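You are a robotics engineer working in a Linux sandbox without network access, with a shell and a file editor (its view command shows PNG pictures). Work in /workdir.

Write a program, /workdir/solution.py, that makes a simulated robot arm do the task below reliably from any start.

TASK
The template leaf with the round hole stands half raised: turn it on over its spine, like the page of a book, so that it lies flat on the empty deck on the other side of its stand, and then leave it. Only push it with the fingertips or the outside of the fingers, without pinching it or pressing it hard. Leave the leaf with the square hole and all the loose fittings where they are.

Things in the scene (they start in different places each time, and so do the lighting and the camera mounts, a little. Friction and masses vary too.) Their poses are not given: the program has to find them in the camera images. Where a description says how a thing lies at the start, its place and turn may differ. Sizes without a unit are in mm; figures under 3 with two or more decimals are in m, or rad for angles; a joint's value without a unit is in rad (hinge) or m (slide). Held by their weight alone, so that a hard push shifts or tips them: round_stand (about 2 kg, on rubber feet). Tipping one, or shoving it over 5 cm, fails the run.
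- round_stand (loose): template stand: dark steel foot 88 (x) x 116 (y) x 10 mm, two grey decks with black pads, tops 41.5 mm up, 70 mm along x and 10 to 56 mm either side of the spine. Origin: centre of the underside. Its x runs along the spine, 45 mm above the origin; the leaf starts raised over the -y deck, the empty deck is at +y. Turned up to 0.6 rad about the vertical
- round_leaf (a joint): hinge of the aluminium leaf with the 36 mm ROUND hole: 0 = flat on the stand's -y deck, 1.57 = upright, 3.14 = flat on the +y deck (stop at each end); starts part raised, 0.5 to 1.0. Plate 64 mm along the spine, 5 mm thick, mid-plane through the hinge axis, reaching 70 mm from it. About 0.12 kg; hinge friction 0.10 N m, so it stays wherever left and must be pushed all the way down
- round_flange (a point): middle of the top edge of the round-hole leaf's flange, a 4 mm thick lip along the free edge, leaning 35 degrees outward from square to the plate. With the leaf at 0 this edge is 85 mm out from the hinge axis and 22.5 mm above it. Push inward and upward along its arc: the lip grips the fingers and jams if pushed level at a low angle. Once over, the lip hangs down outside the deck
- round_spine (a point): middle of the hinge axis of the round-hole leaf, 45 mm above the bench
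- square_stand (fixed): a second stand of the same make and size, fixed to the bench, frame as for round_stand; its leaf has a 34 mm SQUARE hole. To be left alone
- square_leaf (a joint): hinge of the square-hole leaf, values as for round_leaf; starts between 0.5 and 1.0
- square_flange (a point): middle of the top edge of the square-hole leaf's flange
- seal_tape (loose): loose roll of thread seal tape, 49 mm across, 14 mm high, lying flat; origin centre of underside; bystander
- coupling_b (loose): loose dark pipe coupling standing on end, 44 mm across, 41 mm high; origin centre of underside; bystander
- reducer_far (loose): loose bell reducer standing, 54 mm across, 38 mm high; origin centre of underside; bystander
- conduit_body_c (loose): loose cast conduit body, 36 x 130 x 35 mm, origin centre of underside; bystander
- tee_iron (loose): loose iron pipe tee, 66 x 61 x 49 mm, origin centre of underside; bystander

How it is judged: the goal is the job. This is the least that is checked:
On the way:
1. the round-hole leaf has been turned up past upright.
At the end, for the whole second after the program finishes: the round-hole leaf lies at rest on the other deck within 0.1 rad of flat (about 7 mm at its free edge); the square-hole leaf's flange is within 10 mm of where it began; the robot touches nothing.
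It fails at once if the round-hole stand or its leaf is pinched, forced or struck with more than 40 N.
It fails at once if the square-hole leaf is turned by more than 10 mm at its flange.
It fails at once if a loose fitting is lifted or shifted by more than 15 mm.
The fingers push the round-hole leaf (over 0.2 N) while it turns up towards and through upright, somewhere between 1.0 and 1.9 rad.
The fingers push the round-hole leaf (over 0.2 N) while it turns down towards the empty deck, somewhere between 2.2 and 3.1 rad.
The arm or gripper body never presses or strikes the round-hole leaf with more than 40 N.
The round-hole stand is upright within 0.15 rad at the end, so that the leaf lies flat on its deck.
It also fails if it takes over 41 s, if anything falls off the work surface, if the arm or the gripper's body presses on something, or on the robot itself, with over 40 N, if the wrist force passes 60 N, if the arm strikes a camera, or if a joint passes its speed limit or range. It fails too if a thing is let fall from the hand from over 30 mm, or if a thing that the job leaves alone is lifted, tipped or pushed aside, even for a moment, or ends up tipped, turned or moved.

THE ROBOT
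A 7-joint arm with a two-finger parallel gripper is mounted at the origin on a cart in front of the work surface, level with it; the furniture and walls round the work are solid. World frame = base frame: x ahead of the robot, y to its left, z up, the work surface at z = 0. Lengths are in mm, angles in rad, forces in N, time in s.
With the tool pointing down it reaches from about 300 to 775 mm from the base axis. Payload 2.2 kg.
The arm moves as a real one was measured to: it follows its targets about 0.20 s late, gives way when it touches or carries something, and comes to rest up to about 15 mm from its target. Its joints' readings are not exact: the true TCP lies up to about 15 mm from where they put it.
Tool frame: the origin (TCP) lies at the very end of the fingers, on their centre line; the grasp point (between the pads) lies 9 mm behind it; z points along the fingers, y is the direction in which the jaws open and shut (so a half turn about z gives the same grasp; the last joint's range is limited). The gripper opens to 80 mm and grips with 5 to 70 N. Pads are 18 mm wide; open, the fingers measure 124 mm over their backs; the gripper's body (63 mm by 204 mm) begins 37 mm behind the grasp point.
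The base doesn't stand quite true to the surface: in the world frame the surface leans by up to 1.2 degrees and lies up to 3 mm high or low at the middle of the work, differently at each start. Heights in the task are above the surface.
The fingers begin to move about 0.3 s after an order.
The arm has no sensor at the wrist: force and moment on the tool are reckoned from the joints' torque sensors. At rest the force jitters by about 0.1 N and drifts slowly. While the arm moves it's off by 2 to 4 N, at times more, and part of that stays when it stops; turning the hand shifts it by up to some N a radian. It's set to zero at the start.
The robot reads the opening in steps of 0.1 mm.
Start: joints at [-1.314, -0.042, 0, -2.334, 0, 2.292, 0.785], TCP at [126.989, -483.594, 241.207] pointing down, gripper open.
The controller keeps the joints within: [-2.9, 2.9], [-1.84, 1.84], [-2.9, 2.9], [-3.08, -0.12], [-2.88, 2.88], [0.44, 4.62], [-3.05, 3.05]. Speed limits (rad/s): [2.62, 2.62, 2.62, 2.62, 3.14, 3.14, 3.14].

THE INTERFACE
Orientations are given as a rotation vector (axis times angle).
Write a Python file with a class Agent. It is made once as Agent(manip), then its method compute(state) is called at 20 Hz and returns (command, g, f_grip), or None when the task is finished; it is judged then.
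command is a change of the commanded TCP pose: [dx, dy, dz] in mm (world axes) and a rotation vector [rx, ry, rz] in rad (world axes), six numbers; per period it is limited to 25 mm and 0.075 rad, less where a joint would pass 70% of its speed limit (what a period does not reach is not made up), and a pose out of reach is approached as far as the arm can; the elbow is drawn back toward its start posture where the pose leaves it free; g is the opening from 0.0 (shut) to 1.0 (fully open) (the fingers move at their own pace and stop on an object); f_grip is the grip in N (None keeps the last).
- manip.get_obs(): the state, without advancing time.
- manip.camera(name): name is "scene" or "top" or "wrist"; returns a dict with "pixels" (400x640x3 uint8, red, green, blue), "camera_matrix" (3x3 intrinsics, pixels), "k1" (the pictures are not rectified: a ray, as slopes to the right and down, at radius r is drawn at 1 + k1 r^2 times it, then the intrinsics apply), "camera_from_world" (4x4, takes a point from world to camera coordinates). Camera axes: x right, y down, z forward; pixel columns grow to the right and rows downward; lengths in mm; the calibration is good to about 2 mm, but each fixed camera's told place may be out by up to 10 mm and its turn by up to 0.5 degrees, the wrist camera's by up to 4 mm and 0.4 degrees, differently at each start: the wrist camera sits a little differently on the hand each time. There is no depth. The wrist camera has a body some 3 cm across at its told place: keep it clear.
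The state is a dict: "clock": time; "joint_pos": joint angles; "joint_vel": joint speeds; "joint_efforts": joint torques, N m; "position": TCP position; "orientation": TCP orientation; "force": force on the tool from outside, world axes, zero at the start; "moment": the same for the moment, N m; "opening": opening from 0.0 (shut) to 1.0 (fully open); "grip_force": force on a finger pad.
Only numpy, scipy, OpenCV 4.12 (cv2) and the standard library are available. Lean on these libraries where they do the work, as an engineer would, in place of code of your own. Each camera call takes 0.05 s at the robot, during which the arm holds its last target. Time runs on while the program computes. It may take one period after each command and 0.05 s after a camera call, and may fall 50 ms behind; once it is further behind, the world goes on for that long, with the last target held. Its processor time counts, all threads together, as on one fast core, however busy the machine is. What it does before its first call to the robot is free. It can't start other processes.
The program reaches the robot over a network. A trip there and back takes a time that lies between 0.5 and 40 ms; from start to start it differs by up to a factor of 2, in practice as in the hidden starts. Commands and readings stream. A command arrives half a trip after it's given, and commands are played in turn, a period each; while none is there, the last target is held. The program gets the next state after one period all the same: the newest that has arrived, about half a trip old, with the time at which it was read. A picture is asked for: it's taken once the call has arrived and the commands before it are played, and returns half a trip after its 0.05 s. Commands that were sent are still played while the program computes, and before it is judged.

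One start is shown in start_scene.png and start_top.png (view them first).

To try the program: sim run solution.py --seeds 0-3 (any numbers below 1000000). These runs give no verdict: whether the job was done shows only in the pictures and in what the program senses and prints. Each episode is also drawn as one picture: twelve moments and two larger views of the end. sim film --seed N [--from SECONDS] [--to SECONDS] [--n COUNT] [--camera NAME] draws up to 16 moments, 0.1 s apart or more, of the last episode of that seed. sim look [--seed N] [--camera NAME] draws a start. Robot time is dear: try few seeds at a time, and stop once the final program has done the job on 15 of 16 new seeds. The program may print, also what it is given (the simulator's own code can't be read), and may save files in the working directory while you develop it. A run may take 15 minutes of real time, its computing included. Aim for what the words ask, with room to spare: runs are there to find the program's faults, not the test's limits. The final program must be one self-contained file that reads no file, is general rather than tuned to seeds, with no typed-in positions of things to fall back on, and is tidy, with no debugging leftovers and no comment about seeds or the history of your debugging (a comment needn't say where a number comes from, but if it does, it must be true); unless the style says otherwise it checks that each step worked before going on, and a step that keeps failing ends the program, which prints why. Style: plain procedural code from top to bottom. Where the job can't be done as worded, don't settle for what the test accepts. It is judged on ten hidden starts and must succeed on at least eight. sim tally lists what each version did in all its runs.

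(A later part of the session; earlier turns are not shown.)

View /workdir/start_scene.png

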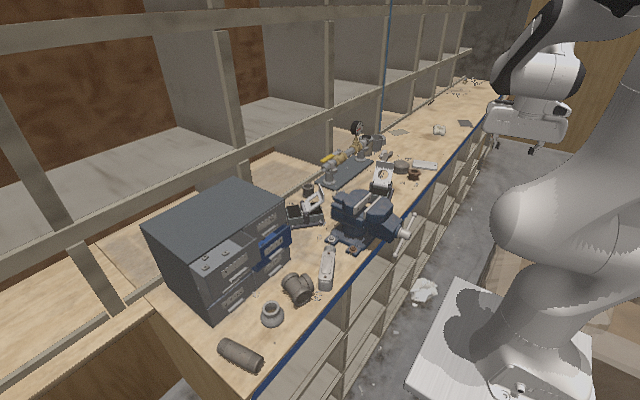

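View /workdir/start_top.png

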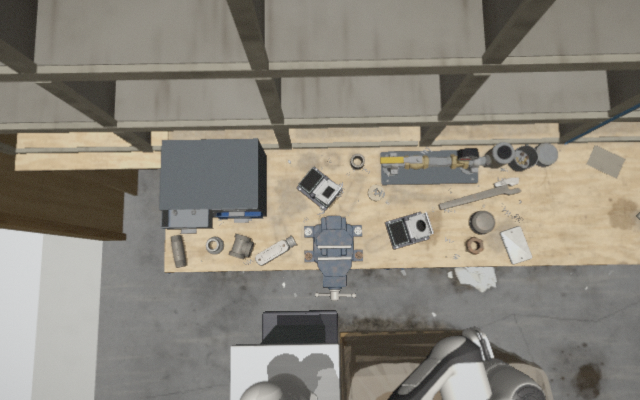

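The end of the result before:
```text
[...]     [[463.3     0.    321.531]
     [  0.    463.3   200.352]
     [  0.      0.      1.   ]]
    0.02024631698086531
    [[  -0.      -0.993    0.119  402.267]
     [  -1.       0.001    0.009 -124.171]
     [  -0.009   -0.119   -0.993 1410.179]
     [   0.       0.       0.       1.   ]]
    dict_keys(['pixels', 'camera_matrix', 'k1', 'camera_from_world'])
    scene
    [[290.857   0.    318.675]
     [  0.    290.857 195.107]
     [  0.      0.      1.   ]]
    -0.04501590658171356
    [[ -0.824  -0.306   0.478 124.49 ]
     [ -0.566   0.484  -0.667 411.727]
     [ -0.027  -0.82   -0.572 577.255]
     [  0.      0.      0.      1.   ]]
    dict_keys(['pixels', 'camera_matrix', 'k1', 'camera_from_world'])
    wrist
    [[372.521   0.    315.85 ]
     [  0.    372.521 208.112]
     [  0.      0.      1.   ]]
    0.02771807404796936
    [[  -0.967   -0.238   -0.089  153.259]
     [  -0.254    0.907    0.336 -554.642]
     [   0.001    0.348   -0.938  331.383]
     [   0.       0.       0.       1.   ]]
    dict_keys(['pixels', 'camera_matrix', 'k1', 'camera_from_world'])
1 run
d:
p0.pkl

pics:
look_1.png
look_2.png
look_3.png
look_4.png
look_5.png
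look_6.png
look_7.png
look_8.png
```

```bash
cd /workdir; cat > u.py <<'E'
import numpy as np, cv2, pickle
np.set_printoptions(precision=1,suppress=True)
def proj(c,P):
    P=np.atleast_2d(P).astype(float);T=c['camera_from_world'];q=P@T[:3,:3].T+T[:3,3];s=q[:,:2]/q[:,2:];s=s*(1+c['k1']*(s**2).sum(1,keepdims=True));K=c['camera_matrix'];return s*[K[0,0],K[1,1]]+K[:2,2]
def ray(c,p):
    K=c['camera_matrix'];d=(np.array(p,float)-K[:2,2])/K[0,0];s=d.copy()
    for _ in range(8): s=d/(1+c['k1']*s@s)
    T=np.linalg.inv(c['camera_from_world']);v=T[:3,:3]@np.r_[s,1];return T[:3,3],v/np.linalg.norm(v)
def onz(c,p,z):
    o,v=ray(c,p);return o+v*(z-o[2])/v[2]
def tri(obs):
    A=np.zeros((3,3));b=np.zeros(3)
    for c,p in obs:
        o,v=ray(c,p);M=np.eye(3)-np.outer(v,v);A+=M;b+=M@o
    return np.linalg.solve(A,b)
E
python3 -c "
from u import *
D=pickle.load(open('d/p0.pkl','rb'))
a=cv2.resize(D['scene']['pixels'][80:330,180:480,::-1],None,fx=4,fy=4,interpolation=cv2.INTER_CUBIC)
b=cv2.resize(D['top']['pixels'][60:310,220:520,::-1],None,fx=4,fy=4,interpolation=cv2.INTER_CUBIC)
cv2.imwrite('m.png',a);cv2.imwrite('m2.png',b)
"
```

View /workdir/m.png

View /workdir/m2.png

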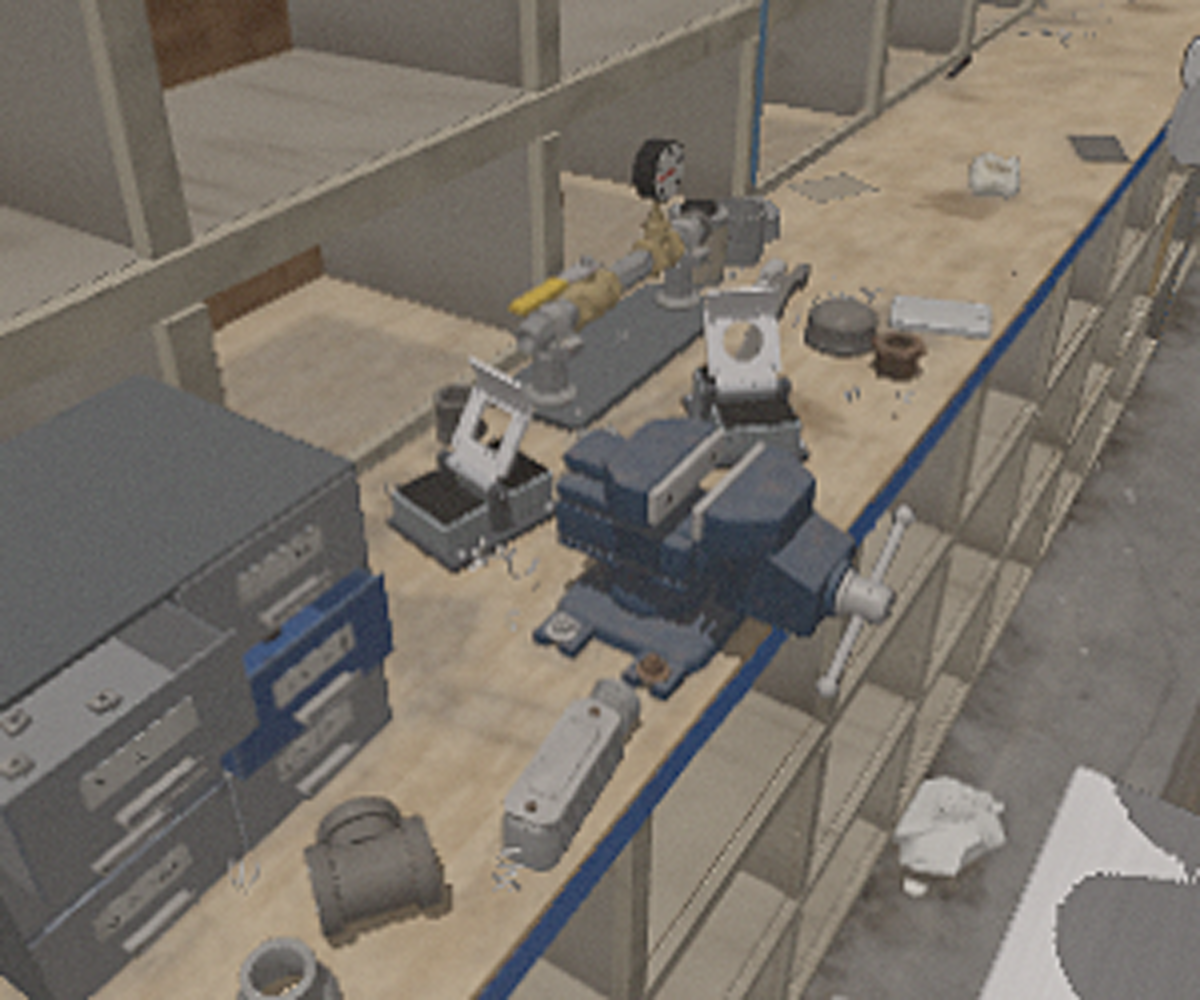

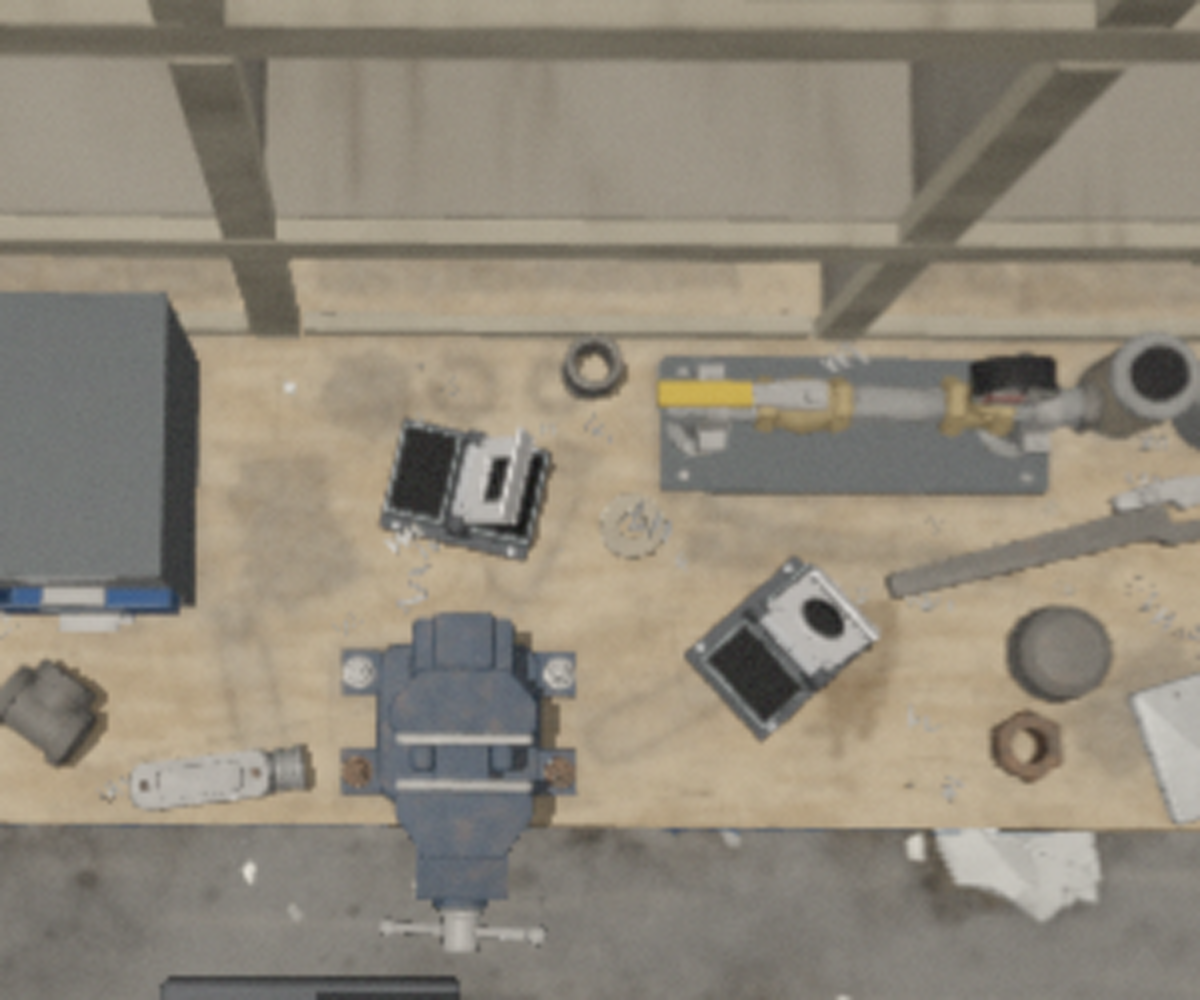

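```bash
cd /workdir; python3 -c "
from u import *
D=pickle.load(open('d/p0.pkl','rb'));S=D['scene'];T=D['top']
s=lambda x,y:(S,(180+x/4-.4,80+y/4-.4)); t=lambda x,y:(T,(220+x/4-.4,60+y/4-.4))
for n,a,b in [('jaw L',(650,490),(397,738)),('jaw R',(722,432),(532,740)),('anvil L',(568,455),(437,615)),('yellow tip',(513,308),(660,394)),('gauge top',(660,142),(1012,375)),('cab corner',(355,465),(162,580)),('cab back',(132,376),(165,294)),('cap',(842,315),(1062,652)),('sq flange',(472,360),(523,430)),('shelf post top',(205,305),(280,245)),('shelf post2',(548,135),(905,245)),('shelf up post',(160,255),(250,238))]:
    print(n,tri([s(*a),t(*b)]))
for p in [(275,333),(840,335),(600,825),(465,490),(780,650),(635,525)]: print(p,onz(*t(*p),0))
"
```

```text
jaw L [ 430.  -107.4  135.7]
jaw R [ 427.9 -200.3  129. ]
anvil L [ 515.2 -136.2  114.9]
yellow tip [ 674.6 -293.2  117.5]
gauge top [ 666.6 -517.7  196.5]
cab corner [532.2  44.6 207. ]
cab back [725.1  45.9 205.5]
cap [ 496.4 -601.1   22.2]
sq flange [ 646.4 -197.   122.1]
shelf post top [751.9 -34.8 214.4]
shelf post2 [ 749.6 -447.8  210.2]
shelf up post [748.2 -14.1 260.5]
(275, 333) [752.3  -7.6   0. ]
(840, 335) [ 749.4 -445.9    0. ]
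(600, 825) [ 373.1 -255.5    0. ]
(465, 490) [ 628.4 -154.9    0. ]
(780, 650) [ 504.8 -393.8    0. ]
(635, 525) [ 600.9 -285.2    0. ]
```

```bash
cd /workdir; cat > p1.py <<'E'
import numpy as np, pickle
from scipy.spatial.transform import Rotation as Rot
np.set_printoptions(precision=2,suppress=True,linewidth=160)
def down(y): return Rot.from_euler('z',y)*Rot.from_euler('x',np.pi)
class Agent:
    def __init__(s,m): s.m=m; s.g=s.run(); s.L=[]
    def compute(s,st):
        s.st=st; s.L.append(st)
        return next(s.g,None)
    def move(s,p,R,T):
        p0,R0=s.p.copy(),s.R; w=(R*R0.inv()).as_rotvec(); n=int(T*20); a0=0
        for i in range(1,n+1):
            a=(1-np.cos(np.pi*i/n))/2
            yield np.r_[(p-p0)*(a-a0),w*(a-a0)],0.,20
            a0=a
        s.p,s.R=np.array(p,float),R
        for i in range(14): yield np.zeros(6),0.,20
    def run(s):
        s.p=s.st['position'].copy(); s.R=Rot.from_rotvec(s.st['orientation'])
        V=[(s.st,s.m.camera('top')),(s.st,s.m.camera('scene'))]
        for p,y,T in [((500,-390,260),0,2.5),((500,-390,200),1.57,1.8),((470,-420,150),1.57,.8),((560,-250,300),1.57,1.2),((620,-150,220),1.57,1.2),((600,-150,220),0,1.8)]:
            yield from s.move(np.array(p,float),down(y),T)
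            c=s.m.camera('wrist'); st=s.m.get_obs(); V.append((st,c))
            R=Rot.from_rotvec(st['orientation']);C=np.linalg.inv(c['camera_from_world'])
            print(st['position']-p,(R*s.R.inv()).as_rotvec()*57.3,st['force'],R.inv().apply(C[:3,3]-st['position']),(R.inv()*Rot.from_matrix(C[:3,:3])).as_rotvec()*57.3,st['joint_pos'])
        pickle.dump((V,s.L),open('d/p1.pkl','wb'))
E
sim run p1.py --seeds 0; python3 -c "
from u import *
V,L=pickle.load(open('d/p1.pkl','rb'));c=[v[1]['pixels'][...,::-1] for v in V[2:]]
cv2.imwrite('m.png',np.vstack([np.hstack(c[i:i+2]) for i in (0,2,4)]))"
```

View /workdir/m.png

```text
seed 0: ran (15.33 s)
  peaks (forces smoothed over 0.04 s; joint_speed as a share of its limit): {'wrist_N': 1.29, 'joint_speed': 0.42}
  printed:
    [-2.05  2.45 -2.67] [-0.3  -0.6  -0.94] [-4.81 -2.02 -0.69] [ 75.39  -7.35 -91.56] [-15.83 -15.83  89.  ] [-0.83  0.3   0.18 -1.84 -0.06  2.14  0.18]
    [-0.71  0.67 -0.03] [ 0.57  0.67 -0.89] [-3.12 -8.46 -0.73] [ 75.4   -7.36 -91.61] [-15.88 -15.75  89.03] [-0.83  0.4   0.19 -1.85 -0.09  2.22 -1.37]
    [-1.3  -0.09 -1.24] [ 0.22  0.99 -0.63] [-3.41 -7.79 -0.55] [ 75.42  -7.36 -91.43] [-15.89 -15.82  88.98] [-0.81  0.46  0.09 -1.89 -0.07  2.33 -1.46]
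    [-0.23 -2.76 -4.7 ] [-0.66 -0.18  0.66] [-3.53 -8.79 -0.52] [ 75.3   -7.42 -91.45] [-15.9  -15.82  88.98] [-0.54  0.22  0.12 -1.85 -0.04  2.07 -1.19]
    [-6.58  0.37 -1.29] [0.45 0.65 0.57] [-4.17 -8.41 -1.34] [ 75.32  -7.37 -91.48] [-15.88 -15.79  89.  ] [-0.33  0.36  0.1  -1.85 -0.04  2.19 -1.01]
    [ 3.06 -3.43 -4.74] [-0.42  1.03  0.89] [-6.27 -2.23 -0.34] [ 75.42  -7.38 -91.43] [-15.9  -15.82  88.97] [-0.16  0.34 -0.09 -1.89  0.02  2.21  0.51]
seed 0 drawn, picture: /workdir/pics/film_2_0.png
1 run
```

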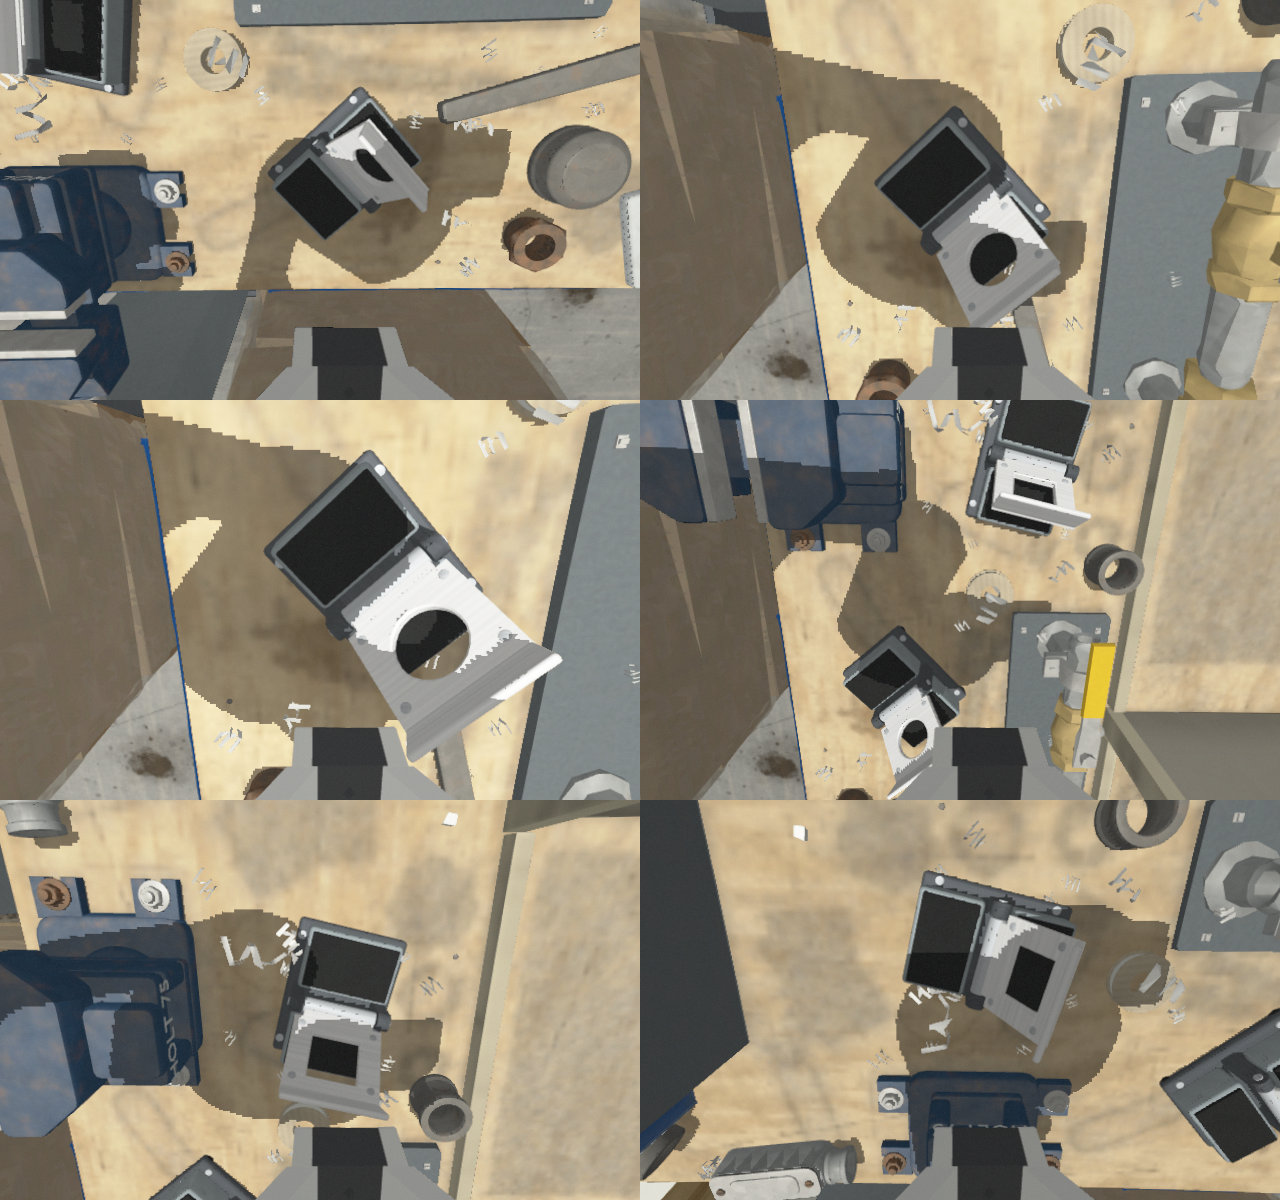

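```bash
cd /workdir; python3 -c "
from u import *
V,L=pickle.load(open('d/p1.pkl','rb'));c=[v[1]['pixels'][...,::-1] for v in V[2:]]
g=lambda a:cv2.resize((255*(a/255.)**.7).astype('u1'),None,fx=3,fy=3,interpolation=cv2.INTER_CUBIC)
cv2.imwrite('m.png',g(c[2][30:400,230:600]))
cv2.imwrite('m2.png',np.hstack([g(c[4][90:350,230:450]),g(c[5][40:300,240:470])]))"
```

View /workdir/m.png

View /workdir/m2.png

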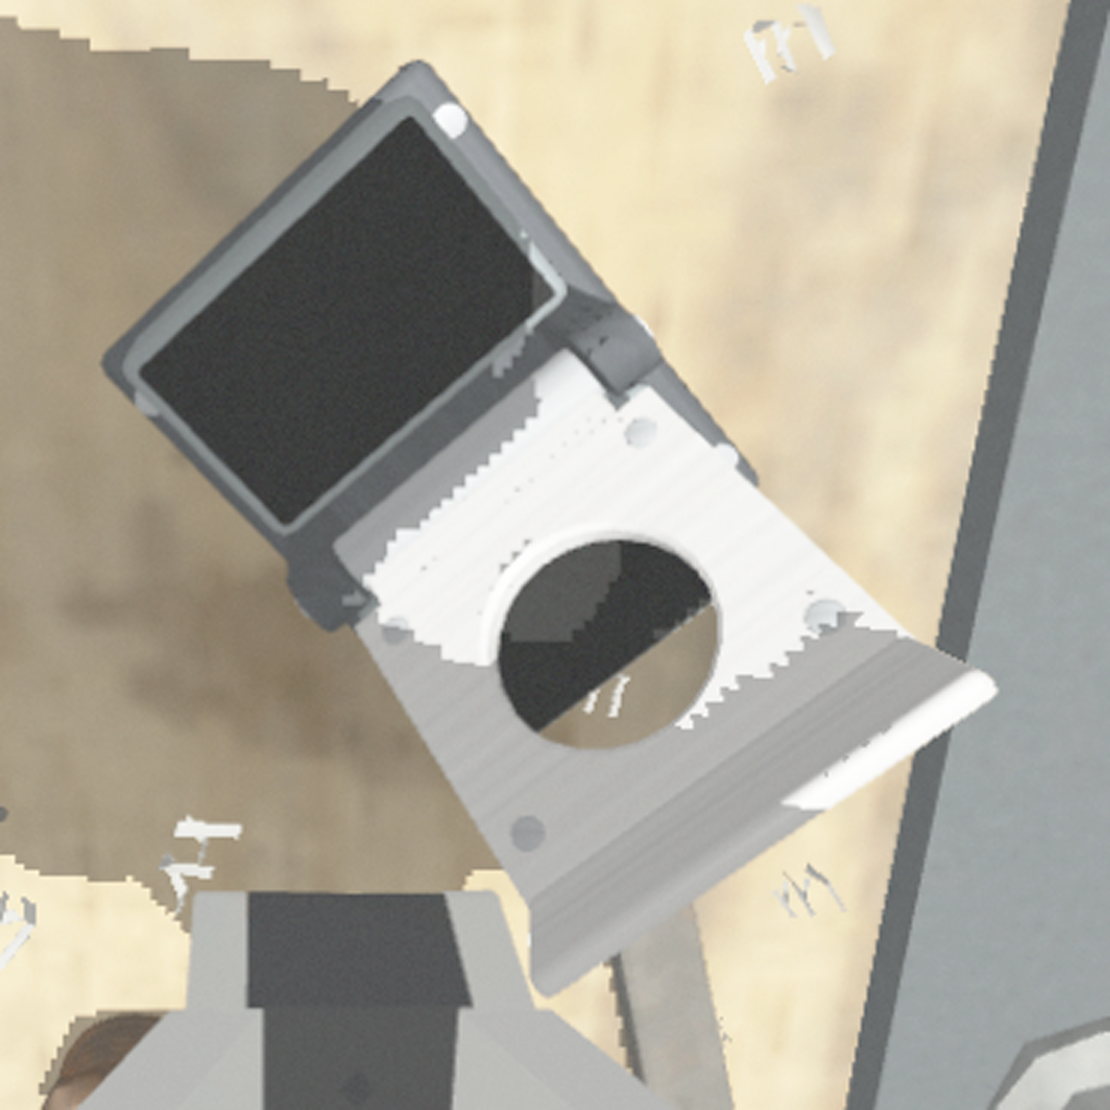

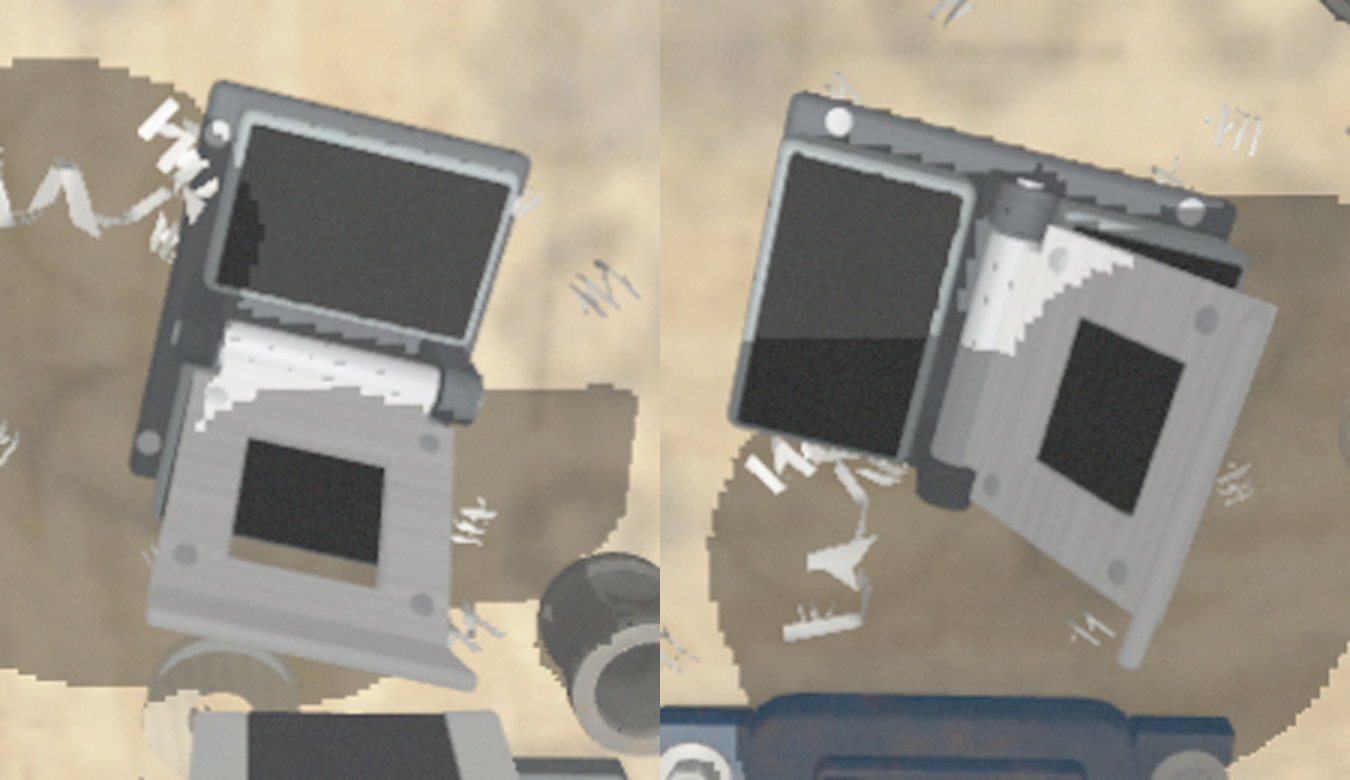

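```bash
cd /workdir; cat > t1.py <<'E'
from u import *
from scipy.spatial.transform import Rotation as Rot
from scipy.optimize import least_squares
V,L=pickle.load(open('d/p1.pkl','rb'));C=[v[1] for v in V[2:]]
a=lambda x,y:(230+(x-1)/3,30+(y-1)/3)
b=lambda x,y:(230+(x-1)/3,90+(y-1)/3)
c=lambda x,y:(240+(x-661)/3,40+(y-1)/3)
pad1=[b(251,124),b(511,187),b(464,341),b(216,283)]
pad2=[c(792,152),c(963,197),c(898,458),c(738,420)]
P=[tri([(C[4],pad1[i]),(C[5],pad2[j])]) for i,j in ((1,0),(2,1),(3,2),(0,3))];print(np.array(P),[np.linalg.norm(P[i]-P[i-1]) for i in range(4)])
for z in (41.5,):
  for cam,pts in ((C[4],pad1),(C[5],pad2),(C[2],[a(411,115),a(553,293),a(285,527),a(140,373)])):
    P=[onz(cam,p,z) for p in pts];print(np.mean(P,0),[round(np.linalg.norm(P[i]-P[i-1]),1) for i in range(4)])
# fit one view
def W(q,P): return Rot.from_euler('z',q[3]).apply(P)+q[:3]
def leaf(th,x,u,n): return [x,-u*np.cos(th)+n*np.sin(th),45+u*np.sin(th)+n*np.cos(th)]
def res(q):
    hx,y0,y1,u0,u1=q[5:10];th=q[4];r=[]
    pad=[[-hx,y1,41.5],[hx,y1,41.5],[hx,y0,41.5],[-hx,y0,41.5]]
    r+=[proj(C[4],W(q,pad))-pad1, proj(C[5],W(q,pad)+q[10:13])-np.array(pad2)[[3,0,1,2]]]
    r+=[proj(C[4],W(q,[[-44,58,10],[44,58,10],[-44,-58,10]]))-[b(213,77),b(533,152),b(127,472)]]
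    r+=[proj(C[5],W(q,[[44,58,10],[44,-58,10]])+q[10:13])-[c(793,89),c(1240,200)]]
    r+=[proj(C[4],W(q,[leaf(th,-17,u1,2.5),leaf(th,17,u1,2.5),leaf(th,17,u0,-2.5),leaf(th,-17,u0,-2.5),leaf(th,32,85,22.5),leaf(th,-32,85,22.5)]))-[b(228,556),b(375,586),b(385,468),b(248,438),b(476,685),b(147,620)]]
    r+=[proj(C[5],W(q,[leaf(th,32,85,22.5),leaf(th,-32,85,22.5)])+q[10:13])-[c(1267,305),c(1128,665)]]
    return np.concatenate([x.ravel() for x in r])
s=least_squares(res,[628,-155,0,-.2,1,32,13,53,22,56,0,0,0]);np.set_printoptions(precision=2);print(s.x,s.fun)
# fingertip in tool frame
st=V[4][0];R=Rot.from_rotvec(st['orientation'])
for p in [a(195,892),a(248,892),a(447,892),a(497,892),a(187,1008),a(535,1008)]:
    o,v=ray(C[2],p);o=R.inv().apply(o-st['position']);v=R.inv().apply(v);print(p,o+v*(0-o[2])/v[2],o+v*(9-o[0])/v[0])
E
python3 t1.py
```

```text
[[ 663.  -125.7   51.5]
 [ 654.4 -162.9   53.8]
 [ 594.  -149.7   52.3]
 [ 602.3 -111.9   50.9]] [np.float64(62.257675287824796), np.float64(38.28213994882445), np.float64(61.86046294222128), np.float64(38.76441211159874)]
[ 629.4 -140.2   41.5] [np.float64(40.3), np.float64(64.6), np.float64(40.4), np.float64(64.7)]
[ 626.3 -137.3   41.5] [np.float64(64.5), np.float64(39.9), np.float64(64.5), np.float64(40.6)]
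[ 475.2 -379.5   41.5] [np.float64(63.6), np.float64(39.0), np.float64(63.6), np.float64(39.4)]
[ 621.85 -171.75    2.48   -0.22    0.99   31.86   13.22   53.01   24.93
   58.62   -1.47    1.82    1.13] [-0.04  0.36 -0.28 -0.42 -0.48 -0.74 -0.28  0.08  0.26 -0.13 -0.16 -0.42
  0.67 -1.08  0.17 -0.89 -0.43  0.33  0.98  0.87  0.57 -0.28 -0.75 -1.04
  0.38 -0.32  0.02 -0.24  1.72  0.36 -0.39 -0.11 -0.74 -0.05 -0.13  0.36
 -0.4  -0.49 -2.05  2.62  1.9  -0.06]
(294.6666666666667, 327.0) [  4.35 -13.53   0.  ] [  9.   -13.13  -5.99]
(312.3333333333333, 327.0) [ 4.34 -8.32  0.  ] [ 9.   -8.25 -5.99]
(378.66666666666663, 327.0) [ 4.37 11.27  0.  ] [ 9.   10.05 -5.96]
(395.33333333333337, 327.0) [ 4.39 16.17 -0.  ] [ 9.   14.65 -5.94]
(292.0, 365.6666666666667) [ -9.93 -14.62   0.  ] [  9.   -13.01 -20.28]
(408.0, 365.6666666666667) [-9.85 21.06  0.  ] [  9.    14.77 -20.21]
```

```bash
cd /workdir; mkdir -p looks; time (for s in $(seq 0 39); do f=$(sim look --seed $s --camera top | awk '{print $2}'); mv $f looks/top_$s.png; done) 
cat > t2.py <<'E'
from u import *
D=pickle.load(open('d/p0.pkl','rb'));T=D['top']
def ortho(c,x0,y0,nx,ny,st,z):
    X,Y=np.meshgrid(x0+st*np.arange(nx),y0+st*np.arange(ny));p=proj(c,np.c_[X.ravel(),Y.ravel(),np.full(X.size,z)]).reshape(ny,nx,2).astype('f4')
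    return cv2.remap(c['pixels'],p,None,cv2.INTER_LINEAR,borderMode=cv2.BORDER_REPLICATE)
def templ(yaw,st):
    r=int(66/st);X,Y=np.meshgrid(*[np.arange(-r,r+1)*st]*2);x=X*np.cos(yaw)+Y*np.sin(yaw);y=-X*np.sin(yaw)+Y*np.cos(yaw)
    t=np.full(x.shape,.8,'f4');t[(abs(x)<43)&(abs(y)<58)]=.35;t[(abs(x)<32)&(abs(y-33)<20)]=0.05;t[(abs(x)<32)&(y<3)&(y>-55)]=.85;t[(abs(x)<15)&(abs(y+30)<12)]=.3
    m=(abs(x)<52)&(y<66)&(y>-48)
    t-=t[m].mean();t*=m
    return t,m.astype('f4'),r
ref=cv2.cvtColor(T['pixels'],cv2.COLOR_RGB2GRAY);out=[]
for s in range(40):
    im=cv2.imread(f'looks/top_{s}.png')[...,::-1].copy();g=cv2.cvtColor(im,cv2.COLOR_RGB2GRAY)
    sift=cv2.SIFT_create();m=np.zeros_like(g);m[135:275,150:640]=255
    k1,d1=sift.detectAndCompute(ref,m);k2,d2=sift.detectAndCompute(g,None);ms=cv2.BFMatcher(crossCheck=True).match(d2,d1)
    A,_=cv2.estimateAffinePartial2D(np.array([k2[a.queryIdx].pt for a in ms]),np.array([k1[a.trainIdx].pt for a in ms]),ransacReprojThreshold=1.5)
    c=dict(T,pixels=cv2.warpAffine(im,A,(640,400)))
    o=np.sqrt(ortho(c,250,-800,200,533,3,41.5).mean(2).astype('f4'));ys=np.arange(-.7,.71,.1)
    S=np.array([cv2.matchTemplate(o,templ(y,3)[0],cv2.TM_CCOEFF_NORMED,mask=templ(y,3)[1]) for y in ys]);r=22;res=[]
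    for k in range(3):
        a,i,j=np.unravel_index(np.nanargmax(S),S.shape);res.append((250+3*(j+r),-800+3*(i+r),ys[a],S[a,i,j]));S[:,max(i-28,0):i+28,max(j-28,0):j+28]=-1
    out.append(sorted(res[:2],reverse=True));print(s,[tuple(np.round(q,2).tolist()) for q in out[-1]+res[2:]])
np.save('d/poses.npy',out)
E
python3 t2.py
```

```text
0 [(631.0, -152.0, -0.1, 0.71), (505.0, -392.0, 0.7, 0.81), (775.0, 391.0, -0.0, 0.65)]
1 [(634.0, -158.0, 0.6, 0.76), (436.0, -404.0, -0.1, 0.75), (778.0, 394.0, -0.1, 0.64)]
2 [(613.0, -116.0, -0.4, 0.82), (454.0, -398.0, -0.5, 0.83), (775.0, 391.0, -0.0, 0.69)]
3 [(652.0, -80.0, 0.3, 0.78), (448.0, -407.0, 0.1, 0.77), (775.0, 391.0, -0.1, 0.64)]
4 [(643.0, -101.0, -0.3, 0.78), (454.0, -461.0, -0.1, 0.76), (775.0, 391.0, -0.1, 0.63)]
5 [(598.0, -164.0, -0.1, 0.8), (508.0, -338.0, -0.4, 0.75), (778.0, 394.0, -0.0, 0.67)]
6 [(595.0, -209.0, 0.4, 0.77), (472.0, -368.0, -0.5, 0.77), (772.0, 388.0, -0.0, 0.63)]
7 [(607.0, -62.0, 0.3, 0.79), (433.0, -341.0, -0.1, 0.78), (487.0, -473.0, -0.2, 0.67)]
8 [(778.0, 394.0, -0.0, 0.68), (457.0, -461.0, -0.0, 0.76), (775.0, -38.0, 0.1, 0.64)]
9 [(643.0, -125.0, 0.7, 0.72), (529.0, -326.0, 0.1, 0.76), (775.0, 388.0, -0.0, 0.69)]
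10 [(607.0, -149.0, -0.1, 0.8), (520.0, -350.0, 0.6, 0.76), (484.0, -473.0, -0.3, 0.66)]
11 [(775.0, 388.0, -0.0, 0.72), (466.0, -386.0, -0.5, 0.79), (772.0, -38.0, -0.0, 0.66)]
12 [(775.0, 391.0, -0.0, 0.67), (454.0, -377.0, -0.3, 0.75), (625.0, -95.0, -0.4, 0.66)]
13 [(601.0, -62.0, -0.0, 0.77), (460.0, -374.0, 0.4, 0.81), (706.0, -245.0, -0.2, 0.63)]
14 [(649.0, -122.0, 0.4, 0.81), (448.0, -407.0, 0.1, 0.76), (772.0, -38.0, 0.1, 0.68)]
15 [(643.0, -149.0, -0.1, 0.79), (487.0, -428.0, -0.5, 0.72), (775.0, 388.0, -0.1, 0.65)]
16 [(670.0, -101.0, 0.2, 0.74), (523.0, -392.0, 0.5, 0.74), (775.0, 388.0, -0.0, 0.66)]
17 [(637.0, -125.0, 0.1, 0.76), (484.0, -344.0, -0.1, 0.8), (484.0, -470.0, -0.3, 0.66)]
18 [(586.0, -71.0, 0.1, 0.8), (484.0, -332.0, -0.0, 0.8), (775.0, 388.0, -0.0, 0.68)]
19 [(646.0, -125.0, -0.4, 0.75), (454.0, -368.0, -0.0, 0.76), (775.0, 391.0, -0.0, 0.67)]
20 [(625.0, -59.0, -0.4, 0.69), (508.0, -389.0, 0.5, 0.69), (772.0, -38.0, 0.1, 0.57)]
21 [(637.0, -56.0, 0.4, 0.73), (508.0, -326.0, -0.4, 0.72), (484.0, -473.0, -0.3, 0.66)]
22 [(628.0, -158.0, 0.4, 0.78), (445.0, -395.0, -0.3, 0.77), (775.0, 391.0, -0.2, 0.62)]
23 [(613.0, -146.0, 0.1, 0.76), (445.0, -410.0, 0.2, 0.83), (778.0, 397.0, -0.0, 0.67)]
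24 [(610.0, -155.0, 0.1, 0.78), (454.0, -410.0, -0.3, 0.73), (436.0, 106.0, -0.0, 0.63)]
25 [(649.0, -98.0, 0.5, 0.74), (487.0, -383.0, -0.3, 0.76), (778.0, 400.0, -0.0, 0.69)]
26 [(622.0, -122.0, 0.3, 0.8), (466.0, -377.0, 0.4, 0.8), (775.0, 391.0, -0.0, 0.67)]
27 [(646.0, -113.0, 0.4, 0.73), (451.0, -452.0, -0.3, 0.71), (778.0, 394.0, -0.0, 0.65)]
28 [(658.0, -98.0, 0.3, 0.73), (454.0, -353.0, 0.4, 0.79), (778.0, 394.0, -0.0, 0.69)]
29 [(649.0, -119.0, 0.5, 0.79), (484.0, -386.0, 0.1, 0.81), (772.0, 388.0, -0.0, 0.65)]
30 [(652.0, -59.0, 0.1, 0.71), (457.0, -368.0, 0.2, 0.73), (775.0, -38.0, -0.0, 0.66)]
31 [(781.0, 397.0, -0.0, 0.71), (589.0, -134.0, 0.2, 0.71), (487.0, -362.0, -0.1, 0.69)]
32 [(661.0, -119.0, -0.2, 0.8), (466.0, -365.0, 0.2, 0.76), (778.0, 394.0, -0.1, 0.63)]
33 [(637.0, -170.0, -0.3, 0.71), (487.0, -371.0, -0.2, 0.77), (757.0, -476.0, -0.4, 0.61)]
34 [(598.0, -131.0, -0.2, 0.8), (475.0, -386.0, 0.2, 0.76), (460.0, 76.0, -0.0, 0.63)]
35 [(619.0, -116.0, 0.1, 0.8), (451.0, -416.0, -0.4, 0.77), (778.0, 394.0, -0.0, 0.67)]
36 [(601.0, -83.0, -0.0, 0.78), (475.0, -443.0, -0.4, 0.72), (775.0, 388.0, -0.0, 0.67)]
37 [(658.0, -74.0, 0.4, 0.78), (514.0, -371.0, -0.5, 0.75), (442.0, 97.0, -0.0, 0.66)]
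38 [(592.0, -143.0, 0.2, 0.72), (511.0, -320.0, -0.1, 0.83), (775.0, 388.0, -0.1, 0.68)]
39 [(610.0, -68.0, -0.0, 0.71), (505.0, -383.0, -0.1, 0.81), (457.0, 82.0, 0.3, 0.64)]

real	1m37.449s
user	0m1.380s
sys	0m0.423s
```

```bash
cd /workdir; cat > gt.py <<'E'
import numpy as np
from scipy.spatial.transform import Rotation as Rot
B=[(528,730,45,330,0,207),(505,530,45,190,0,150),(750,1100,-45,-8,0,900),(750,1100,-475,-440,0,900),(748,790,-900,900,205,265),(375,475,-207,-100,0,136),(470,520,-185,-125,0,117),(655,695,-560,-290,0,120),(650,685,-550,-490,0,198),(640,720,-680,-570,0,120),(705,750,-280,-230,0,42)]
def grid(a,b,c): return np.array(np.meshgrid(a,b,c)).reshape(3,-1).T
L=np.linspace
HAND=np.vstack([grid(L(-31,31,4),L(-102,102,13),L(46,112,4)),grid(L(60,92,3),L(-18,18,3),L(75,107,3)),[[50*np.cos(a),50*np.sin(a),z] for a in L(0,6.28,12) for z in (120,160,200)]])
def boxd(P,b):
    d=np.maximum(np.array(b[::2])-P,P-np.array(b[1::2]));return np.linalg.norm(np.maximum(d,0),axis=1)+np.minimum(d.max(1),0)
def clear(tcp,R,sq):
    P=HAND@R.T+tcp
    Q=Rot.from_euler('z',-sq[2]).apply(P-[sq[0],sq[1],0])
    return min(min(boxd(P,b).min() for b in B),boxd(Q,(-32,32,-68,-20,0,125)).min())
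if __name__=='__main__':
  for s,pp in enumerate(np.load('d/poses.npy')):
    if pp[0,0]>700: continue
    o=[]
    for r,q in ((pp[0],pp[1]),(pp[1],pp[0])):
        Rs=Rot.from_euler('z',r[2]);path=Rs.apply([[0,-95,72],[0,-65,90],[0,-15,105],[0,35,88],[0,52,66],[0,60,47]])+[r[0],r[1],0]
        ys=np.arange(-180,180,10);C=np.array([[clear(p,Rot.from_euler('z',y,degrees=True).as_matrix(),q) for p in path] for y in ys])
        o.append('const %3.0f @%4d  first %3.0f @%4d second %3.0f @%4d'%(C.min(1).max(),ys[C.min(1).argmax()],C[:,:3].min(1).max(),ys[C[:,:3].min(1).argmax()],C[:,2:].min(1).max(),ys[C[:,2:].min(1).argmax()]))
    print(s,pp[0,:3].round(1),o)
E
python3 gt.py
```

```text
0 [ 6.31e+02 -1.52e+02 -1.00e-01] ['const  23 @ -40  first  23 @ -40 second  33 @ 150', 'const  37 @-180  first  39 @ 170 second  53 @ 140']
1 [ 6.34e+02 -1.58e+02  6.00e-01] ['const   3 @-130  first   3 @-130 second  18 @ 160', 'const  95 @ -90  first 125 @ -50 second  95 @ -90']
2 [ 6.13e+02 -1.16e+02 -4.00e-01] ['const  16 @ -50  first  28 @ -10 second  18 @-120', 'const  74 @ -50  first 114 @ -50 second  74 @ -50']
3 [ 6.52e+02 -8.00e+01  3.00e-01] ['const -10 @ -90  first  17 @-180 second -10 @ -90', 'const  89 @ -90  first 114 @-180 second  97 @ -90']
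4 [ 6.43e+02 -1.01e+02 -3.00e-01] ['const   1 @-120  first  31 @ 150 second   5 @-120', 'const 100 @ -40  first 152 @-180 second 100 @ -40']
5 [ 5.98e+02 -1.64e+02 -1.00e-01] ['const  29 @   0  first  29 @-180 second  42 @   0', 'const  21 @-100  first  60 @ -90 second  21 @-100']
6 [ 5.95e+02 -2.09e+02  4.00e-01] ['const  -2 @-180  first  -2 @-180 second  21 @   0', 'const  30 @-120  first  92 @-120 second  30 @-120']
7 [ 6.07e+02 -6.20e+01  3.00e-01] ['const   2 @ -90  first  23 @-140 second   2 @ -90', 'const  41 @ -90  first 119 @ -90 second  41 @ -90']
9 [ 643.  -125.     0.7] ['const  -4 @-180  first  -4 @-180 second  22 @-180', 'const  25 @ -40  first  53 @ 170 second  37 @ -60']
10 [ 6.07e+02 -1.49e+02 -1.00e-01] ['const  13 @ -20  first  31 @ 120 second  35 @  40', 'const   9 @ -20  first  45 @-180 second  40 @ -90']
13 [601. -62.  -0.] ['const  -1 @ -90  first  20 @-180 second  -1 @ -90', 'const  52 @-100  first  80 @-180 second  71 @ -90']
14 [ 6.49e+02 -1.22e+02  4.00e-01] ['const   3 @-150  first   3 @-150 second  10 @-180', 'const  89 @ -90  first 114 @-180 second  97 @ -90']
15 [ 6.43e+02 -1.49e+02 -1.00e-01] ['const  12 @ -30  first  16 @ -40 second  32 @-180', 'const  75 @ 160  first 130 @-180 second  75 @ 160']
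16 [ 6.70e+02 -1.01e+02  2.00e-01] ['const -12 @-140  first  -0 @-160 second -12 @-140', 'const  30 @-180  first  37 @ 170 second  51 @ -30']
17 [ 6.37e+02 -1.25e+02  1.00e-01] ['const  12 @ 140  first  15 @ -40 second  12 @-140', 'const  45 @ -80  first  81 @ -50 second  45 @ -80']
18 [ 5.86e+02 -7.10e+01  1.00e-01] ['const   1 @-100  first  29 @-180 second   8 @ -90', 'const  35 @ -80  first  73 @ -50 second  35 @ -80']
19 [ 6.46e+02 -1.25e+02 -4.00e-01] ['const  13 @-180  first  30 @ 160 second  13 @-180', 'const  61 @ -90  first  97 @ -60 second  61 @ -90']
20 [ 6.25e+02 -5.90e+01 -4.00e-01] ['const  -0 @ -90  first  16 @-180 second  -0 @ -90', 'const  27 @-180  first  52 @ 170 second  53 @ -40']
21 [ 6.37e+02 -5.60e+01  4.00e-01] ['const  -2 @ -90  first  13 @-180 second  -2 @ -90', 'const  42 @ -50  first  70 @ -40 second  42 @ -50']
22 [ 6.28e+02 -1.58e+02  4.00e-01] ['const   3 @-110  first   3 @-110 second  25 @  30', 'const  88 @ -90  first 117 @ -90 second  88 @ -90']
23 [ 6.13e+02 -1.46e+02  1.00e-01] ['const  17 @ -20  first  29 @ 130 second  35 @  50', 'const  82 @ -90  first 117 @-180 second 101 @ -90']
24 [ 6.10e+02 -1.55e+02  1.00e-01] ['const  18 @ -20  first  24 @ -40 second  38 @   0', 'const  81 @ -90  first 120 @ 140 second  81 @ -90']
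25 [ 6.49e+02 -9.80e+01  5.00e-01] ['const  -6 @-130  first   5 @-180 second  -6 @-130', 'const  53 @ -50  first  93 @ -30 second  53 @ -50']
26 [ 6.22e+02 -1.22e+02  3.00e-01] ['const   6 @ -30  first  18 @ -40 second  20 @  50', 'const  48 @ -60  first  83 @-180 second  74 @ -90']
27 [ 6.46e+02 -1.13e+02  4.00e-01] ['const   3 @-140  first   3 @-150 second   5 @-140', 'const  96 @ 140  first 158 @-180 second  96 @ 140']
28 [ 6.58e+02 -9.80e+01  3.00e-01] ['const -12 @-130  first   3 @-150 second -12 @-130', 'const  53 @ -90  first  69 @ 140 second  53 @ -90']
29 [ 6.49e+02 -1.19e+02  5.00e-01] ['const   3 @-150  first   3 @-150 second   9 @-180', 'const  58 @ -60  first  93 @-180 second  74 @ -90']
30 [ 6.52e+02 -5.90e+01  1.00e-01] ['const  -7 @ -90  first  17 @-180 second  -7 @ -90', 'const  62 @ -90  first  83 @ 140 second  62 @ -90']
32 [ 6.61e+02 -1.19e+02 -2.00e-01] ['const   1 @ 150  first  12 @ 150 second   3 @-180', 'const  60 @ -90  first  81 @ -40 second  60 @ -90']
33 [ 6.37e+02 -1.70e+02 -3.00e-01] ['const  23 @ 160  first  24 @ -40 second  32 @ 170', 'const  50 @-100  first  87 @ -40 second  50 @-100']
34 [ 5.98e+02 -1.31e+02 -2.00e-01] ['const  15 @-180  first  35 @ -10 second  27 @  50', 'const  57 @ -60  first  93 @-180 second  79 @ -90']
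35 [ 6.19e+02 -1.16e+02  1.00e-01] ['const  12 @ -80  first  33 @ 140 second  23 @-120', 'const  83 @ -50  first 124 @ 140 second  83 @ -50']
36 [601. -83.  -0.] ['const   1 @-110  first  37 @ -10 second  20 @ -90', 'const  80 @-170  first 139 @ 170 second  80 @-170']
37 [ 6.58e+02 -7.40e+01  4.00e-01] ['const -12 @-110  first   5 @-180 second -12 @-110', 'const  50 @ 150  first  81 @ -20 second  50 @ 150']
38 [ 5.92e+02 -1.43e+02  2.00e-01] ['const  13 @   0  first  26 @ -30 second  31 @  40', 'const  15 @ -90  first  51 @ -90 second  15 @ -90']
39 [610. -68.  -0.] ['const   1 @-100  first  26 @-180 second   5 @ -90', 'const  52 @ -40  first  92 @ 160 second  52 @ -40']
```

```bash
cd /workdir; cat > t3.py <<'E'
from gt import *
import itertools
H=HAND*[1,-1,-1]; H=HAND
def clr(P,sq,r,th):
    sh=P.shape[:-1];P=P.reshape(-1,3)
    Q=Rot.from_euler('z',-sq[2]).apply(P-[sq[0],sq[1],0]);O=Rot.from_euler('z',-r[2]).apply(P-[r[0],r[1],0])
    d=np.min([boxd(P,b) for b in B]+[boxd(Q,(-32,32,-68,-20,0,125)),boxd(O,(-44,44,-58,58,0,52))+8],0)
    u=-O[:,1]*np.cos(th)+(O[:,2]-45)*np.sin(th);n=O[:,1]*np.sin(th)+(O[:,2]-45)*np.cos(th)
    return np.minimum(d,np.minimum(boxd(np.c_[O[:,0],u,n],(-32,32,0,72,-2.5,2.5)),boxd(np.c_[O[:,0],u,n],(-32,32,76,86,12,23)))+8).reshape(sh)
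H=np.vstack([H,grid([-31,0,31],L(-50,50,11),[46])])
opts=np.array(list(itertools.product(np.arange(-180,180,15),[-30,-20,-10,0,10,20,30],[0,10,20,30])))
Rl=(Rot.from_rotvec(np.c_[opts[:,2],opts[:,1],0*opts[:,0]],degrees=True)*Rot.from_euler('z',opts[:,:1],degrees=True)).as_matrix()
for s,pp in enumerate(np.load('d/poses.npy')):
    if pp[0,0]>700: continue
    r,q=pp
    Rs=Rot.from_euler('z',r[2]);path=Rs.apply([[0,-85,78],[0,-55,95],[0,-12,105],[0,35,88],[0,52,66],[0,62,48]])+[r[0],r[1],0]
    HH=np.einsum('ij,ojk,pk->opi',Rs.as_matrix(),Rl,H)
    C=np.array([clr(HH+p,q,r,th).min(1) for p,th in zip(path,(.6,1,1.57,2.35,2.8,3.14))]).T
    f=lambda c:'%3.0f %s'%(c.max(),opts[c.argmax()])
    print(s,r[:3].round(1),'const',f(C.min(1)),'first',f(C[:,:3].min(1)),'second',f(C[:,2:].min(1)))
E
python3 t3.py
```

```text
0 [ 6.31e+02 -1.52e+02 -1.00e-01] const  23 [150   0  10] first  26 [150 -10  20] second  31 [165   0  10]
1 [ 6.34e+02 -1.58e+02  6.00e-01] const   4 [120   0   0] first   6 [ 45 -30   0] second  23 [-30 -10   0]
2 [ 6.13e+02 -1.16e+02 -4.00e-01] const  15 [-15  10  10] first  31 [-180   20   30] second  29 [-105    0   20]
3 [ 6.52e+02 -8.00e+01  3.00e-01] const  15 [-135  -30   30] first  23 [-150  -10   30] second  18 [-105  -20    0]
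4 [ 6.43e+02 -1.01e+02 -3.00e-01] const   9 [-105   10   10] first  33 [  0 -10  30] second  26 [ 75 -10  30]
5 [ 5.98e+02 -1.64e+02 -1.00e-01] const  21 [ 0  0 10] first  25 [-180   10   20] second  32 [ 0  0 10]
6 [ 5.95e+02 -2.09e+02  4.00e-01] const   6 [-30 -10   0] first  15 [-30 -30  10] second  27 [-30  10  10]
7 [ 6.07e+02 -6.20e+01  3.00e-01] const  16 [-105   10   20] first  31 [-150    0   20] second  25 [-105    0   20]
9 [ 643.  -125.     0.7] const   9 [  0 -30   0] first  13 [-180  -20   10] second  26 [135   0  10]
10 [ 6.07e+02 -1.49e+02 -1.00e-01] const  19 [-15   0   0] first  25 [120   0  10] second  32 [ 0  0 10]
13 [601. -62.  -0.] const  16 [-90  10  10] first  33 [  0 -10  30] second  27 [-90  10  20]
14 [ 6.49e+02 -1.22e+02  4.00e-01] const  12 [ 30 -30   0] first  13 [105 -30  10] second  24 [ 15 -20  10]
15 [ 6.43e+02 -1.49e+02 -1.00e-01] const  21 [-30 -10  10] first  25 [135 -20  20] second  29 [165   0  10]
16 [ 6.70e+02 -1.01e+02  2.00e-01] const  14 [-135  -30   10] first  14 [-135  -30   10] second  18 [-135  -30   20]
17 [ 6.37e+02 -1.25e+02  1.00e-01] const  15 [-105  -10    0] first  25 [135 -20  20] second  26 [-135  -10   10]
18 [ 5.86e+02 -7.10e+01  1.00e-01] const  23 [-90  20  20] first  29 [90 20 30] second  25 [-105   10   20]
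19 [ 6.46e+02 -1.25e+02 -4.00e-01] const  18 [ 30 -20  20] first  32 [-180   10   30] second  26 [-120  -10   20]
20 [ 6.25e+02 -5.90e+01 -4.00e-01] const   5 [-105   20   30] first  33 [15 10 30] second  15 [-75 -10  30]
21 [ 6.37e+02 -5.60e+01  4.00e-01] const  14 [-120  -30   20] first  28 [-165  -10   20] second  20 [-120  -20   20]
22 [ 6.28e+02 -1.58e+02  4.00e-01] const   6 [120  10   0] first  10 [-75 -20   0] second  28 [15  0  0]
23 [ 6.13e+02 -1.46e+02  1.00e-01] const  17 [-15 -10  10] first  27 [135 -10  20] second  33 [45  0 10]
24 [ 6.10e+02 -1.55e+02  1.00e-01] const  19 [-15 -10  10] first  27 [-15 -30  30] second  31 [-15   0  10]
25 [ 6.49e+02 -9.80e+01  5.00e-01] const  15 [ 15 -30  10] first  18 [-165  -20   20] second  20 [ 30 -30  10]
26 [ 6.22e+02 -1.22e+02  3.00e-01] const  13 [60  0 30] first  18 [135 -30  20] second  27 [ 30 -10  10]
27 [ 6.46e+02 -1.13e+02  4.00e-01] const  12 [ 30 -30   0] first  14 [105 -30  10] second  21 [ 30 -20  10]
28 [ 6.58e+02 -9.80e+01  3.00e-01] const  14 [-135  -30   10] first  17 [-60 -30  20] second  20 [-135  -30   20]
29 [ 6.49e+02 -1.19e+02  5.00e-01] const  11 [ 30 -30   0] first  12 [-165  -20   20] second  24 [ 15 -20  10]
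30 [ 6.52e+02 -5.90e+01  1.00e-01] const  17 [-90 -20  20] first  28 [-45 -20  30] second  17 [-90 -20  20]
32 [ 6.61e+02 -1.19e+02 -2.00e-01] const  11 [-45 -30  10] first  27 [-15 -30  30] second  25 [-120  -20   20]
33 [ 6.37e+02 -1.70e+02 -3.00e-01] const  22 [-180    0   10] first  29 [165 -10  30] second  28 [-165    0    0]
34 [ 5.98e+02 -1.31e+02 -2.00e-01] const  21 [15  0 10] first  33 [-180   10   30] second  29 [60 10 10]
35 [ 6.19e+02 -1.16e+02  1.00e-01] const  16 [-105    0   10] first  28 [150 -10  20] second  23 [ 45 -10  20]
36 [601. -83.  -0.] const  20 [-105   10   10] first  31 [  0 -20  30] second  27 [-90  10  10]
37 [ 6.58e+02 -7.40e+01  4.00e-01] const   6 [ 45 -30  30] first  21 [-165  -20   20] second  16 [-120  -30    0]
38 [ 5.92e+02 -1.43e+02  2.00e-01] const  19 [-15   0   0] first  26 [105  10  20] second  31 [30  0 10]
39 [610. -68.  -0.] const  18 [-90  10  10] first  34 [-15   0  30] second  25 [-90   0  10]
```

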